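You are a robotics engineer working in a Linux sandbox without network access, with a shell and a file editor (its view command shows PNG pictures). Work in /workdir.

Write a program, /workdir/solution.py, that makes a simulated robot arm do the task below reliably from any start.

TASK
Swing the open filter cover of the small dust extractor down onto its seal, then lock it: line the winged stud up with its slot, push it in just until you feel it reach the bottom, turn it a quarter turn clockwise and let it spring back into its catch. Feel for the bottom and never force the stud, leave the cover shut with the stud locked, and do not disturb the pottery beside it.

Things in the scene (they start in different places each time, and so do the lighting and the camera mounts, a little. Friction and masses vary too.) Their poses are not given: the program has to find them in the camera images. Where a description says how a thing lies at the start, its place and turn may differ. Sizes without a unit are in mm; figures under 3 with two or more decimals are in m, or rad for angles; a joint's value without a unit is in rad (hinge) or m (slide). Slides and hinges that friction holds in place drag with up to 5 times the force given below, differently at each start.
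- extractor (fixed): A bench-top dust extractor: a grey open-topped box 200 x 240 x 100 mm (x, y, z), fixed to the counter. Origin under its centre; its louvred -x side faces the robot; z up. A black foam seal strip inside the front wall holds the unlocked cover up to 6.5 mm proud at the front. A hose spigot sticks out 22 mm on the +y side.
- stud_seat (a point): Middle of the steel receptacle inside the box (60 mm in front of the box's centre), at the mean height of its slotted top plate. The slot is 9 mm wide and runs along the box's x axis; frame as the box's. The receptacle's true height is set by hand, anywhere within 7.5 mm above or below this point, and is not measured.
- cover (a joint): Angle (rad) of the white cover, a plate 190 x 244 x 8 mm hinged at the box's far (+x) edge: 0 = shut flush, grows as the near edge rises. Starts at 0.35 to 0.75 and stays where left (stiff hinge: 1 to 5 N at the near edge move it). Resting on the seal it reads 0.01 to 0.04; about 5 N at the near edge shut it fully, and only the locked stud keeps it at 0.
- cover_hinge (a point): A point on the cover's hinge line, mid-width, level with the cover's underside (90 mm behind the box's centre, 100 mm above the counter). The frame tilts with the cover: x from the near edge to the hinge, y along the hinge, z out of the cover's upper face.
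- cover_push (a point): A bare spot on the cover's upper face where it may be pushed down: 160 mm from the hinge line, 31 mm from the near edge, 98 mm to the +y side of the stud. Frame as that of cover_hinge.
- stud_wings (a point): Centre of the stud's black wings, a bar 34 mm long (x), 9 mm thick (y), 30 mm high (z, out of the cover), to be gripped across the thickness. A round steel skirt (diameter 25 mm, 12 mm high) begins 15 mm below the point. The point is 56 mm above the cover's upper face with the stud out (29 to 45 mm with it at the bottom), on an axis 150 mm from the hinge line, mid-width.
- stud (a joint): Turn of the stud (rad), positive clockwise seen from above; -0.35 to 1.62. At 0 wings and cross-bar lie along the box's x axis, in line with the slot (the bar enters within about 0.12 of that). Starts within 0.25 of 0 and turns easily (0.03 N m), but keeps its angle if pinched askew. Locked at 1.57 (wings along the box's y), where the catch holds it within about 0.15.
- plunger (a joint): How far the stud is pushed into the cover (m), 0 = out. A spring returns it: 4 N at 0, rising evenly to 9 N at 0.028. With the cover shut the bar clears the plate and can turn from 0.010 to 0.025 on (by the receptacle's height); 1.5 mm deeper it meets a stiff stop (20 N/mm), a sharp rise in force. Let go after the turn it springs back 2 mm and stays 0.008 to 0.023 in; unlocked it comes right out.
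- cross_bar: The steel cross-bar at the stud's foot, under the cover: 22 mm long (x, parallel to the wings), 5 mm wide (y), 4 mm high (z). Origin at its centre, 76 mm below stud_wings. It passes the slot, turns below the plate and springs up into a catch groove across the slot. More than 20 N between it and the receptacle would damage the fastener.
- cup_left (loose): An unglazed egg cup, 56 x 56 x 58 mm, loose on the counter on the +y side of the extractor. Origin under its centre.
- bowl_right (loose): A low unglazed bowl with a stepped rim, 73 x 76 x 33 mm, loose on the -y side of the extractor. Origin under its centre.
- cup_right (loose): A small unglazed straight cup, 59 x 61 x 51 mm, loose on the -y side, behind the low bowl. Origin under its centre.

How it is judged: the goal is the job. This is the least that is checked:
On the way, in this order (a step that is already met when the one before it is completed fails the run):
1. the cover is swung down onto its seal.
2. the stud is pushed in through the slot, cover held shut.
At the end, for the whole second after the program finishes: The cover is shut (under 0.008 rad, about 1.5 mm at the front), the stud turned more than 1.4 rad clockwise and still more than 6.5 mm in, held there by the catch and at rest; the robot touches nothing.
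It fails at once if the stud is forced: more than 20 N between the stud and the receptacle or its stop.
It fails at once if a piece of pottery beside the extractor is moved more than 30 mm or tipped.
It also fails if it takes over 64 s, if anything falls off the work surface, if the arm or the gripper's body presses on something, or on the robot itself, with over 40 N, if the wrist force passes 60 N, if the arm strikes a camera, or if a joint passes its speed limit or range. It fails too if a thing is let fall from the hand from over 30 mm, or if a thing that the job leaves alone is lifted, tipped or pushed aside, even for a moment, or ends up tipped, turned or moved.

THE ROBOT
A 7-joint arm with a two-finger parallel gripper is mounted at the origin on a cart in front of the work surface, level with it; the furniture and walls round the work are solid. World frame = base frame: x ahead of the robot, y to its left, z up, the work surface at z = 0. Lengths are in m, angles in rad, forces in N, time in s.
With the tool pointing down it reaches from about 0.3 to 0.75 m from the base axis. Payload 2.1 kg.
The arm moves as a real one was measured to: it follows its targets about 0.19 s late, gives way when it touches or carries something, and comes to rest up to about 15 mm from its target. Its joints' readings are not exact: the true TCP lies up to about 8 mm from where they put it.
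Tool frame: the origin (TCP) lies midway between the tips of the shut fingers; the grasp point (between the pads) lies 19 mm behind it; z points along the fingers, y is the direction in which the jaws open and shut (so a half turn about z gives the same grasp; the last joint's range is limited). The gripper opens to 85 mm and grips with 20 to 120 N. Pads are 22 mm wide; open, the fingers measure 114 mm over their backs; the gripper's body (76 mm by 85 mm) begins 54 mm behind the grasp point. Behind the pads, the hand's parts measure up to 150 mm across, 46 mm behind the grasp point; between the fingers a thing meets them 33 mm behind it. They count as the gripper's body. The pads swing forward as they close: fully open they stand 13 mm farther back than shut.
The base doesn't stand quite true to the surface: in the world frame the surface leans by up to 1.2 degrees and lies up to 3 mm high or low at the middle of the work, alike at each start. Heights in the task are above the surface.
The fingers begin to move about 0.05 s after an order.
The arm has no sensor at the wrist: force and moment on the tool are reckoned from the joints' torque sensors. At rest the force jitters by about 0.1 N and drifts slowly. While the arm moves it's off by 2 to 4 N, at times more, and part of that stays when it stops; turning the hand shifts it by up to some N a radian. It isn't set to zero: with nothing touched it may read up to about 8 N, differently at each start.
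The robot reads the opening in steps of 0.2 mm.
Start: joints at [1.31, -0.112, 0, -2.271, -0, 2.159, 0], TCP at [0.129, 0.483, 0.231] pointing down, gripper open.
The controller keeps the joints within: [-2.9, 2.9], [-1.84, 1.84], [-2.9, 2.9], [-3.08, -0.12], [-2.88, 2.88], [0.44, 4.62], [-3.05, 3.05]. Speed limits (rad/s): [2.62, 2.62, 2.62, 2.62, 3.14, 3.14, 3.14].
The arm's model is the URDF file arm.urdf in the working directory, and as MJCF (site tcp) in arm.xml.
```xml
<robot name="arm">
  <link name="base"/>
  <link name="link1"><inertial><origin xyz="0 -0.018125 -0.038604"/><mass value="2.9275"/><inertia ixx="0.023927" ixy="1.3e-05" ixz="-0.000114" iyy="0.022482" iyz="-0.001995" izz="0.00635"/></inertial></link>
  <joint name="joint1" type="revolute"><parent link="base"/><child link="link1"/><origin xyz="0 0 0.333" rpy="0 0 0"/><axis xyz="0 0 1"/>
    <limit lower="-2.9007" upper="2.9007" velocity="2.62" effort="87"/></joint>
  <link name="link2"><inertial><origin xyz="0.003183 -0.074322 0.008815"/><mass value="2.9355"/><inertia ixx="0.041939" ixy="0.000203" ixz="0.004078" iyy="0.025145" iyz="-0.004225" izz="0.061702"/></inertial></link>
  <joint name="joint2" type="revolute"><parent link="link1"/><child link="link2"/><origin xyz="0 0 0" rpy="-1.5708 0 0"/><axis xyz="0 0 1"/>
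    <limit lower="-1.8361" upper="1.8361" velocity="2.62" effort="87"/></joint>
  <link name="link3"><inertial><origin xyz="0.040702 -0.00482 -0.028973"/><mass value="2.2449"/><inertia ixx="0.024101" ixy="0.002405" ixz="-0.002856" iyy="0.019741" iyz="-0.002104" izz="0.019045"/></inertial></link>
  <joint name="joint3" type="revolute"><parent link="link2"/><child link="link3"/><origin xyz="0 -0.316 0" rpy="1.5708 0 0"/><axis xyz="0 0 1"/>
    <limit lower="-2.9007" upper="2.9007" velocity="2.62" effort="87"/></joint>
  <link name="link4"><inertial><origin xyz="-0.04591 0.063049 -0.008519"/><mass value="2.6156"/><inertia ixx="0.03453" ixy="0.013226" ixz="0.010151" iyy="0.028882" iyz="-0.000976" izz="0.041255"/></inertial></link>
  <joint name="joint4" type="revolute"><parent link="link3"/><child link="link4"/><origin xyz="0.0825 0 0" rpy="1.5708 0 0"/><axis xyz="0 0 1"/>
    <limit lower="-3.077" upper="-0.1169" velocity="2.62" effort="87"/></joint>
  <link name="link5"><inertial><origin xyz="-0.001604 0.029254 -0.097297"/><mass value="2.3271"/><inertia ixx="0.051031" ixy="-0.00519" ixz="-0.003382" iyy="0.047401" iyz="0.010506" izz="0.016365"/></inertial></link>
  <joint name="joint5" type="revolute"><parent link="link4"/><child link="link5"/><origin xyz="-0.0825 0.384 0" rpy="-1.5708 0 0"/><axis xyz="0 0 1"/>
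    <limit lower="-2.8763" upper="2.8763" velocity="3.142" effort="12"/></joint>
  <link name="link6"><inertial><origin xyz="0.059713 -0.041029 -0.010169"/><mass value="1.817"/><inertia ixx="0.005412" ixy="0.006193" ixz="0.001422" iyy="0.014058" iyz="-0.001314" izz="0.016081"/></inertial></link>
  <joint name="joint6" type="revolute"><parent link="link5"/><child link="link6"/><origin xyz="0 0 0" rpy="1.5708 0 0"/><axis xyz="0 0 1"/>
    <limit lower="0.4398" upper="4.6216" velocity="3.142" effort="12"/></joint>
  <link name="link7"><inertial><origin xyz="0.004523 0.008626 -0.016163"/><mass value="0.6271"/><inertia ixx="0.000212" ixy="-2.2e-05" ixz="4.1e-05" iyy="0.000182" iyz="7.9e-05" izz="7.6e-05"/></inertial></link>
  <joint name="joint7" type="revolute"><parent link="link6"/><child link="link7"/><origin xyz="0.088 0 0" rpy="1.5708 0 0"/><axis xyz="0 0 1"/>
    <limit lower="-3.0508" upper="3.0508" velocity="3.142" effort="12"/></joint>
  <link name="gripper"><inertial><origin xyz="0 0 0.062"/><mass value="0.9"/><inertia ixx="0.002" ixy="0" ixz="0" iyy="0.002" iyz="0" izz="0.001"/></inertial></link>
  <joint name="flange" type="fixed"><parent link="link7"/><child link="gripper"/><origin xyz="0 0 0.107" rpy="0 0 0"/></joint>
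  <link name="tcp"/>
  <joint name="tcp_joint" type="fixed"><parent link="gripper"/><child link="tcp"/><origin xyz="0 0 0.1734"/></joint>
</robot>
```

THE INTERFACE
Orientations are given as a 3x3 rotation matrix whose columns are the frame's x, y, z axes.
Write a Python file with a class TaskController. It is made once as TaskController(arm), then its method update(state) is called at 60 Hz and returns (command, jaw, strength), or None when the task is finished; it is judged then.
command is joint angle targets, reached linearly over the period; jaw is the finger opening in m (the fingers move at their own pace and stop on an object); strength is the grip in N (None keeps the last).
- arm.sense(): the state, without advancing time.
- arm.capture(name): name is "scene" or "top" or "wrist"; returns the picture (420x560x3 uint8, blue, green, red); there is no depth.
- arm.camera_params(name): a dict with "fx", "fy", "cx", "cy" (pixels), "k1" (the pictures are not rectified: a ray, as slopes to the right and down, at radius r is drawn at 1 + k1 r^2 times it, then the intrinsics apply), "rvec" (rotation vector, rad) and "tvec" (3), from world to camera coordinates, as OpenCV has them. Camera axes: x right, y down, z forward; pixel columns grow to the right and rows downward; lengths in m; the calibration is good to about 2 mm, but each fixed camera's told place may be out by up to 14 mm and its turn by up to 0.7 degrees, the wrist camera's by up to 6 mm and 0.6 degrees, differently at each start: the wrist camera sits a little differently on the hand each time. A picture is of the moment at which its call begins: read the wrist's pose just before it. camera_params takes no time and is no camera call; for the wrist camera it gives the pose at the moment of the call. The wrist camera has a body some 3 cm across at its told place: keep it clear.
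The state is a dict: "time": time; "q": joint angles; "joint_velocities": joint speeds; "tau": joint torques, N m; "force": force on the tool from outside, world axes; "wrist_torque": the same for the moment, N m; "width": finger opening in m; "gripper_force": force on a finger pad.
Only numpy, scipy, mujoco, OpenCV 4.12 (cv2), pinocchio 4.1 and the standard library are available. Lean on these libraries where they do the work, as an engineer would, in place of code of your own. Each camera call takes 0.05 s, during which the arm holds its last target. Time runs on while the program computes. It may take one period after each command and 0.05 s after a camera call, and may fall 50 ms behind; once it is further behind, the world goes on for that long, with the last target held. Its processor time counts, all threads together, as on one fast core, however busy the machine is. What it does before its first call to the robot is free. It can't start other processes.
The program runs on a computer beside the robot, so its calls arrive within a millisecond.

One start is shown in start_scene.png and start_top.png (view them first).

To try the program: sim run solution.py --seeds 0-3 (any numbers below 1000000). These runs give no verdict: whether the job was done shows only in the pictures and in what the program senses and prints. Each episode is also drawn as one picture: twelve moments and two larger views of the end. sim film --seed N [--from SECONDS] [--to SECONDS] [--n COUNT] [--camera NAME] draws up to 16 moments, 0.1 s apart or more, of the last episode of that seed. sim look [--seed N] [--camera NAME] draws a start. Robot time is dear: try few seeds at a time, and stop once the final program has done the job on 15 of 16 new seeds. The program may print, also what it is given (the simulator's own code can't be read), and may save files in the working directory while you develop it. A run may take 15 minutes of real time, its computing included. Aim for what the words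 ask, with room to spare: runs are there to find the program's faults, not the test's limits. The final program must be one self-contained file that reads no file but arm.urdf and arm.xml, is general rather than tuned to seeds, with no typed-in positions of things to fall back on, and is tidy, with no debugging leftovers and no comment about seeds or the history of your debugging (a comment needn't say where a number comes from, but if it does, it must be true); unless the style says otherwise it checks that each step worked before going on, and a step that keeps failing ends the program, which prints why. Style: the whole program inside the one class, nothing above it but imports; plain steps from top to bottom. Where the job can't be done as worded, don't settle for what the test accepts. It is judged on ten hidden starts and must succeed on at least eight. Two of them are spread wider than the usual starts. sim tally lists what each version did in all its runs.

View /workdir/start_scene.png

View /workdir/start_top.png

```bash
cd /workdir; ls -la; cat arm.xml; sim --help; sim run --help; sim look --help; sim film --help; nproc
```

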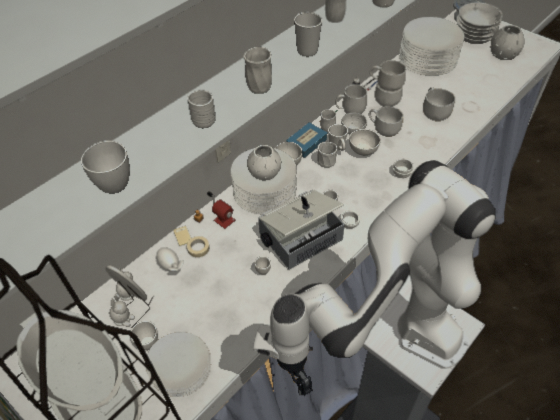

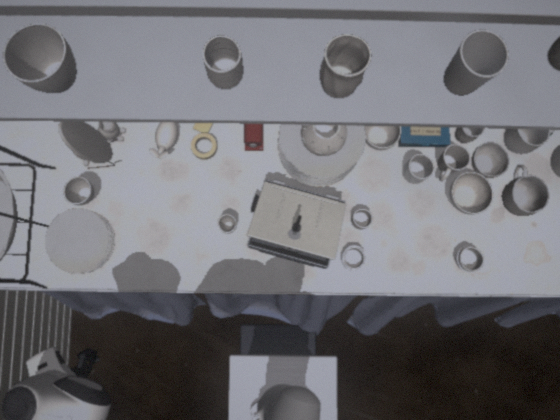

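```text
total 700
drwxr-xr-x  3 agent agent   4096 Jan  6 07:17 .
drwxr-xr-x 23 root  root    4096 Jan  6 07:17 ..
-rw-r--r--  1 agent agent   3548 Jan  1  1970 arm.urdf
-rw-r--r--  1 agent agent   2519 Jan  1  1970 arm.xml
drwxr-xr-x  2 agent agent   4096 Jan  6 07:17 pics
-rw-r--r--  1 agent agent 341654 Jan  1  1970 start_scene.png
-rw-r--r--  1 agent agent 352199 Jan  1  1970 start_top.png
<mujoco model="arm">
  <compiler angle="radian" eulerseq="XYZ"/>
  <worldbody>
    <body name="link1" pos="0 0 0.333" euler="0 0 0">
      <joint name="joint1" axis="0 0 1" range="-2.9007 2.9007" armature="0.186"/>
      <inertial pos="0 -0.018125 -0.038604" mass="2.9275" fullinertia="0.023927 0.022482 0.00635 1.3e-05 -0.000114 -0.001995"/>
      <body name="link2" pos="0 0 0" euler="-1.5708 0 0">
        <joint name="joint2" axis="0 0 1" range="-1.8361 1.8361" armature="0.12"/>
        <inertial pos="0.003183 -0.074322 0.008815" mass="2.9355" fullinertia="0.041939 0.025145 0.061702 0.000203 0.004078 -0.004225"/>
        <body name="link3" pos="0 -0.316 0" euler="1.5708 0 0">
          <joint name="joint3" axis="0 0 1" range="-2.9007 2.9007" armature="0.113"/>
          <inertial pos="0.040702 -0.00482 -0.028973" mass="2.2449" fullinertia="0.024101 0.019741 0.019045 0.002405 -0.002856 -0.002104"/>
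          <body name="link4" pos="0.0825 0 0" euler="1.5708 0 0">
            <joint name="joint4" axis="0 0 1" range="-3.077 -0.1169" armature="0.0824"/>
            <inertial pos="-0.04591 0.063049 -0.008519" mass="2.6156" fullinertia="0.03453 0.028882 0.041255 0.013226 0.010151 -0.000976"/>
            <body name="link5" pos="-0.0825 0.384 0" euler="-1.5708 0 0">
              <joint name="joint5" axis="0 0 1" range="-2.8763 2.8763" armature="0.0737"/>
              <inertial pos="-0.001604 0.029254 -0.097297" mass="2.3271" fullinertia="0.051031 0.047401 0.016365 -0.00519 -0.003382 0.010506"/>
              <body name="link6" pos="0 0 0" euler="1.5708 0 0">
                <joint name="joint6" axis="0 0 1" range="0.4398 4.6216" armature="0.0347"/>
                <inertial pos="0.059713 -0.041029 -0.010169" mass="1.817" fullinertia="0.005412 0.014058 0.016081 0.006193 0.001422 -0.001314"/>
                <body name="link7" pos="0.088 0 0" euler="1.5708 0 0">
                  <joint name="joint7" axis="0 0 1" range="-3.0508 3.0508" armature="0.0344"/>
                  <inertial pos="0.004523 0.008626 -0.016163" mass="0.6271" fullinertia="0.000212 0.000182 7.6e-05 -2.2e-05 4.1e-05 7.9e-05"/>
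                  <body name="gripper" pos="0 0 0.107" euler="0 0 0">
                    <inertial pos="0 0 0.062" mass="0.9" diaginertia="0.002 0.002 0.001"/>
                    <site name="tcp" pos="0 0 0.1734"/>
                  </body>
                </body>
              </body>
            </body>
          </body>
        </body>
      </body>
    </body>
  </worldbody>
</mujoco>usage: sim [-h] {run,look,film,tally} ...

positional arguments:
  {run,look,film,tally}

options:
  -h, --help            show this help message and exit
usage: sim run [-h] [--seeds SEEDS] [--film] program

positional arguments:
  program

options:
  -h, --help     show this help message and exit
  --seeds SEEDS
  --film
usage: sim look [-h] [--seed SEED] [--camera CAMERA]

options:
  -h, --help       show this help message and exit
  --seed SEED
  --camera CAMERA
usage: sim film [-h] [--seed SEED] [--from START] [--to STOP] [--n N]
                [--camera CAMERA]

options:
  -h, --help       show this help message and exit
  --seed SEED
  --from START
  --to STOP
  --n N
  --camera CAMERA
4
```

```bash
cd /workdir; for s in 1 2 3 4 5 6; do sim look --seed $s --camera top; done; sim look --seed 1 --camera wrist; sim look --seed 1; ls pics; sim tally; python3 -c "import cv2,scipy,matplotlib;print(1)"
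```

```text
picture: /workdir/pics/look_1.png
picture: /workdir/pics/look_2.png
picture: /workdir/pics/look_3.png
picture: /workdir/pics/look_4.png
picture: /workdir/pics/look_5.png
picture: /workdir/pics/look_6.png
picture: /workdir/pics/look_7.png
picture: /workdir/pics/look_8.png
look_1.png
look_2.png
look_3.png
look_4.png
look_5.png
look_6.png
look_7.png
look_8.png
no runs yet
Traceback (most recent call last):
  File "<string>", line 1, in <module>
    import cv2,scipy,matplotlib;print(1)
    ^^^^^^^^^^^^^^^^^^^^^^^^^^^
ModuleNotFoundError: No module named 'matplotlib'
```

```bash
cd /workdir; python3 -c "
import cv2,numpy as np
I=[cv2.imread(f'pics/look_{i}.png') for i in range(1,9)]
print([i.shape for i in I])
C=[cv2.resize(i[120:320,160:420],None,fx=2,fy=2,interpolation=cv2.INTER_CUBIC) for i in I[:6]]
cv2.imwrite('m.png',np.vstack([np.hstack(C[:3]),np.hstack(C[3:])]))"
```

View /workdir/m.png

View /workdir/pics/look_7.png

```text
[(420, 560, 3), (420, 560, 3), (420, 560, 3), (420, 560, 3), (420, 560, 3), (420, 560, 3), (420, 560, 3), (420, 560, 3)]
```

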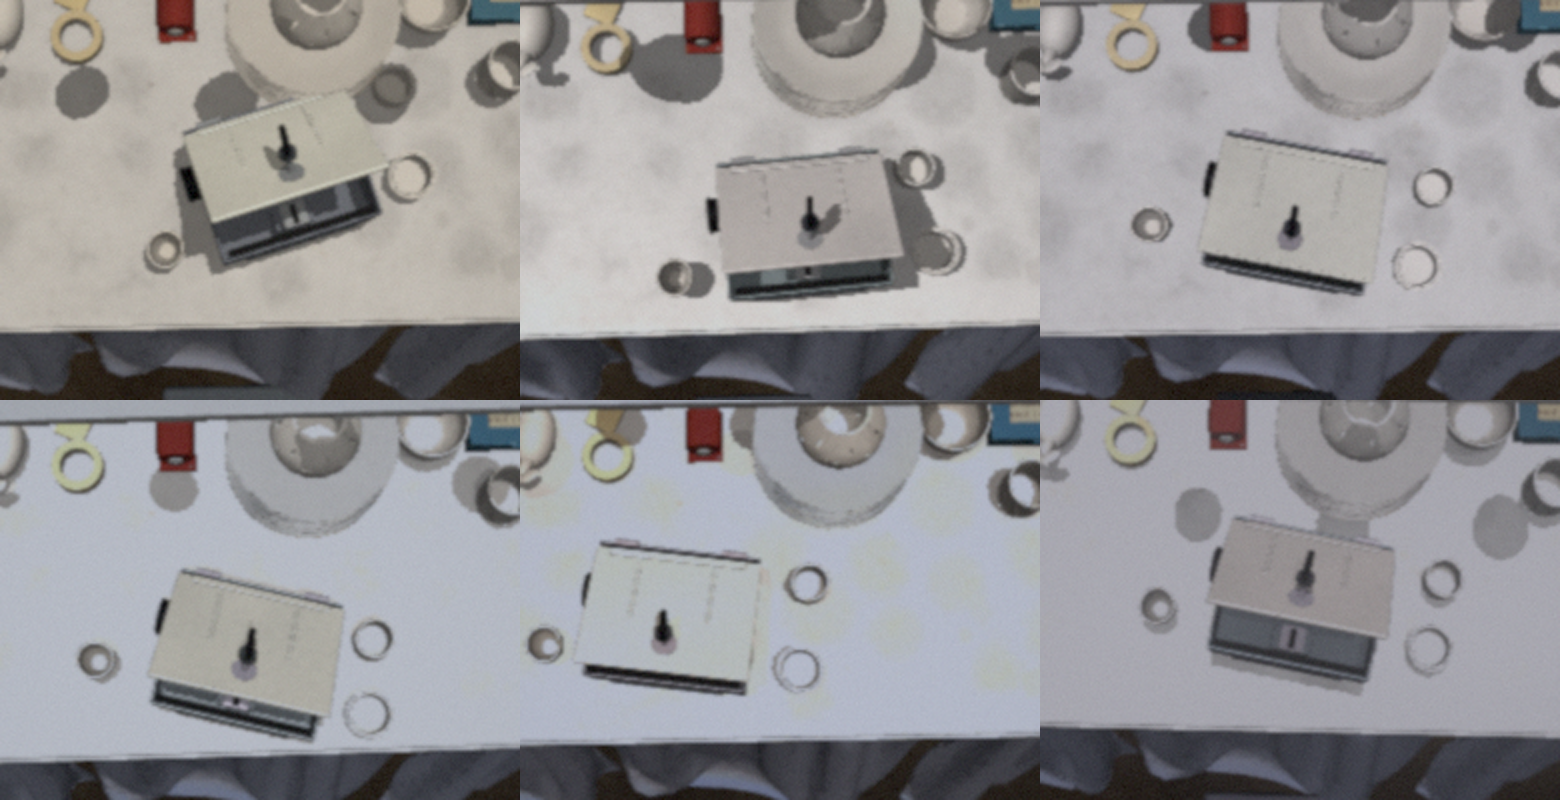

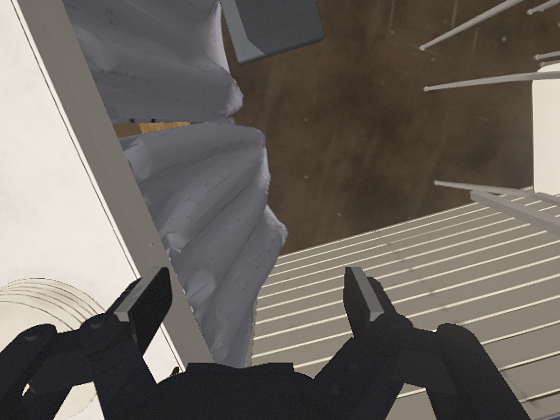

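```bash
cd /workdir; mkdir -p dev data; cat > dev/p0.py <<'E'
import numpy as np, cv2, mujoco, pickle, time
class TaskController:
    def __init__(s, arm):
        s.arm=arm
    def update(s, st):
        np.set_printoptions(precision=4,suppress=True)
        m=mujoco.MjModel.from_xml_path('arm.xml'); d=mujoco.MjData(m)
        d.qpos[:]=st['q']; mujoco.mj_kinematics(m,d)
        p=d.site_xpos[0]; R=d.site_xmat[0].reshape(3,3)
        print(st); print(p,R)
        out={'st':st}
        for n in ('top','scene','wrist'):
            c=s.arm.camera_params(n); Rc=cv2.Rodrigues(np.array(c['rvec'],float))[0]; pc=-Rc.T@np.array(c['tvec'])
            print(n,c,pc,Rc.T)
            out[n]=(s.arm.capture(n),c)
        print(R.T@(pc-p),R.T@Rc.T)
        pickle.dump(out,open('data/p0_%d.pkl'%(time.time()*1000),'wb'))
        return None
E
sim run dev/p0.py --seeds 0-1; ls data pics
```

```text
seed 0: ran (1.45 s)
  peaks (forces smoothed over 0.04 s; joint_speed as a share of its limit): {'wrist_N': 0.03, 'joint_speed': 0.0}
  printed:
    {'time': 0.0, 'q': array([ 1.31  , -0.1124,  0.    , -2.2713, -0.    ,  2.159 ,  0.    ]), 'joint_velocities': array([-0.0008, -0.0003, -0.0006, -0.0003,  0.0002,  0.0014, -0.0003]), 'tau': array([  0.6482, -27.8478,   0.5462,  22.9413,   0.8613,   2.1576,
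            -0.0097]), 'force': array([ 1.2855,  1.0532, -1.6736]), 'wrist_torque': array([ 0.1352, -0.2944, -0.0821]), 'gripper_force': 0.0, 'width': 0.08532}
    [0.1289 0.4829 0.2315] [[ 0.2579  0.9662  0.    ]
     [ 0.9662 -0.2579  0.0001]
     [ 0.0001 -0.     -1.    ]]
    top {'fx': 477.83918631273855, 'fy': 477.83918631273855, 'cx': 273.0940389832786, 'cy': 218.53571412038895, 'k1': -0.03230658184736832, 'rvec': array([ 2.142 , -2.15  ,  0.1349]), 'tvec': array([0.054 , 0.561 , 1.4027])} [0.3656 0.0371 1.4663] [[-0.003  -0.9907  0.1357]
     [-0.9999  0.0045  0.0103]
     [-0.0108 -0.1357 -0.9907]]
    scene {'fx': 556.5218677302737, 'fy': 556.5218677302737, 'cx': 286.44069797598956, 'cy': 215.75959444455987, 'k1': 0.0615835834842131, 'rvec': array([ 0.9309, -2.5985,  0.8689]), 'tvec': array([0.3988, 0.3241, 1.8208])} [-0.2817  0.8789  1.6515] [[-0.7656 -0.4952  0.4105]
     [-0.6426  0.6186 -0.4521]
     [-0.0301 -0.6099 -0.7919]]
    wrist {'fx': 298.82440522600814, 'fy': 298.82440522600814, 'cx': 281.87457401354345, 'cy': 206.57875620606592, 'k1': -0.03765677254243161, 'rvec': array([-0.398 , -3.0399, -0.4738]), 'tvec': array([-0.0089, -0.5166,  0.2285])} [0.1004 0.4105 0.3748] [[-0.9663  0.2453  0.0777]
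     [ 0.2574  0.9205  0.2941]
     [ 0.0006  0.3042 -0.9526]]
    [-0.0773 -0.0089 -0.1434] [[-0.0005  0.9526  0.3042]
     [-1.     -0.0003 -0.0007]
     [-0.0006 -0.3042  0.9526]]
seed 1: ran (1.45 s)
  peaks (forces smoothed over 0.04 s; joint_speed as a share of its limit): {'wrist_N': 0.03, 'joint_speed': 0.0}
  printed:
    {'time': 0.0, 'q': array([ 1.31  , -0.1124,  0.    , -2.2713,  0.    ,  2.159 , -0.    ]), 'joint_velocities': array([-0.0007, -0.    ,  0.0008,  0.0003,  0.0003,  0.0008, -0.0001]), 'tau': array([  0.3038, -27.29  ,   0.2293,  23.542 ,   0.6357,   2.711 ,
            -0.0032]), 'force': array([-0.2348, -2.0148, -0.4588]), 'wrist_torque': array([-0.0833,  0.0199, -0.0704]), 'gripper_force': 0.0, 'width': 0.08532}
    [0.1289 0.4829 0.2315] [[ 0.2578  0.9662  0.    ]
     [ 0.9662 -0.2578  0.0001]
     [ 0.0001 -0.     -1.    ]]
    top {'fx': 477.83918631273855, 'fy': 477.83918631273855, 'cx': 273.0940389832786, 'cy': 218.53571412038895, 'k1': -0.03230658184736832, 'rvec': array([ 2.1368, -2.1792,  0.1083]), 'tvec': array([0.055 , 0.5153, 1.406 ])} [0.3556 0.0295 1.4554] [[-0.0189 -0.9935  0.112 ]
     [-0.9997  0.0202  0.0107]
     [-0.0129 -0.1118 -0.9937]]
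    scene {'fx': 556.5218677302737, 'fy': 556.5218677302737, 'cx': 286.44069797598956, 'cy': 215.75959444455987, 'k1': 0.0615835834842131, 'rvec': array([ 0.9936, -2.5635,  0.8738]), 'tvec': array([0.4522, 0.3511, 1.8062])} [-0.262   0.8997  1.6469] [[-0.7339 -0.5251  0.4309]
     [-0.679   0.5862 -0.442 ]
     [-0.0204 -0.617  -0.7867]]
    wrist {'fx': 298.82440522600814, 'fy': 298.82440522600814, 'cx': 281.87457401354345, 'cy': 206.57875620606592, 'k1': -0.03765677254243161, 'rvec': array([-0.398 , -3.0399, -0.4738]), 'tvec': array([-0.0089, -0.5166,  0.2285])} [0.1004 0.4105 0.3748] [[-0.9663  0.2453  0.0777]
     [ 0.2574  0.9205  0.2941]
     [ 0.0006  0.3042 -0.9526]]
    [-0.0773 -0.0089 -0.1434] [[-0.0005  0.9526  0.3042]
     [-1.     -0.0003 -0.0007]
     [-0.0006 -0.3042  0.9526]]
2 run
data:
p0_1799219951457.pkl
p0_1799219952869.pkl

pics:
look_1.png
look_2.png
look_3.png
look_4.png
look_5.png
look_6.png
look_7.png
look_8.png
```

```bash
cd /workdir; cat > dev/u.py <<'E'
import numpy as np, cv2, pickle, glob
np.set_printoptions(precision=4,suppress=True,linewidth=170)
def ray(c,uv):
    K=np.array([[c['fx'],0,c['cx']],[0,c['fy'],c['cy']],[0,0,1]])
    n=cv2.undistortPoints(np.array([[uv]],float),K,np.array([c['k1'],0,0,0]))[0,0]
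    R=cv2.Rodrigues(np.array(c['rvec'],float))[0]
    return -R.T@c['tvec'], R.T@np.r_[n,1]
def atz(c,uv,z):
    o,d=ray(c,uv); return o+d*(z-o[2])/d[2]
E
cd dev; python3 -c "
from u import *
d=pickle.load(open(sorted(glob.glob('../data/p0*'))[0],'rb'))
for z in (0.2,0.3,0.35,0.4,0.45,0.5): print(z,atz(d['top'][1],(290,123),z),atz(d['scene'][1],(200,147),z),atz(d['scene'][1],(0,263),z))
for uv in [(248,247),(327,267),(265,181),(347,202)]: print(atz(d['top'][1],uv,0.1))
print(atz(d['top'][1],(280,293),0))
a=cv2.resize(d['top'][0][160:290,220:380],None,fx=5,fy=5,interpolation=cv2.INTER_CUBIC)
b=cv2.resize(d['scene'][0][160:290,220:380],None,fx=5,fy=5,interpolation=cv2.INTER_CUBIC)
cv2.imwrite('../m.png',np.hstack([a,b]))
"
```

View /workdir/m.png

```text
0.2 [ 0.7564 -0.0076  0.2   ] [0.984  0.0632 0.2   ] [1.0639 0.8138 0.2   ]
0.3 [ 0.7244 -0.0046  0.3   ] [0.8979 0.121  0.3   ] [0.9723 0.8197 0.3   ]
0.35 [ 0.7085 -0.0032  0.35  ] [0.8548 0.1499 0.35  ] [0.9264 0.8227 0.35  ]
0.4 [ 0.6925 -0.0017  0.4   ] [0.8118 0.1788 0.4   ] [0.8806 0.8256 0.4   ]
0.45 [ 0.6766 -0.0002  0.45  ] [0.7687 0.2077 0.45  ] [0.8348 0.8286 0.45  ]
0.5 [0.6606 0.0013 0.5   ] [0.7257 0.2366 0.5   ] [0.789  0.8316 0.5   ]
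[0.4285 0.1169 0.1   ]
[ 0.3677 -0.1053  0.1   ]
[0.6176 0.0654 0.1   ]
[ 0.5517 -0.1683  0.1   ]
[0.2934 0.0287 0.    ]
```

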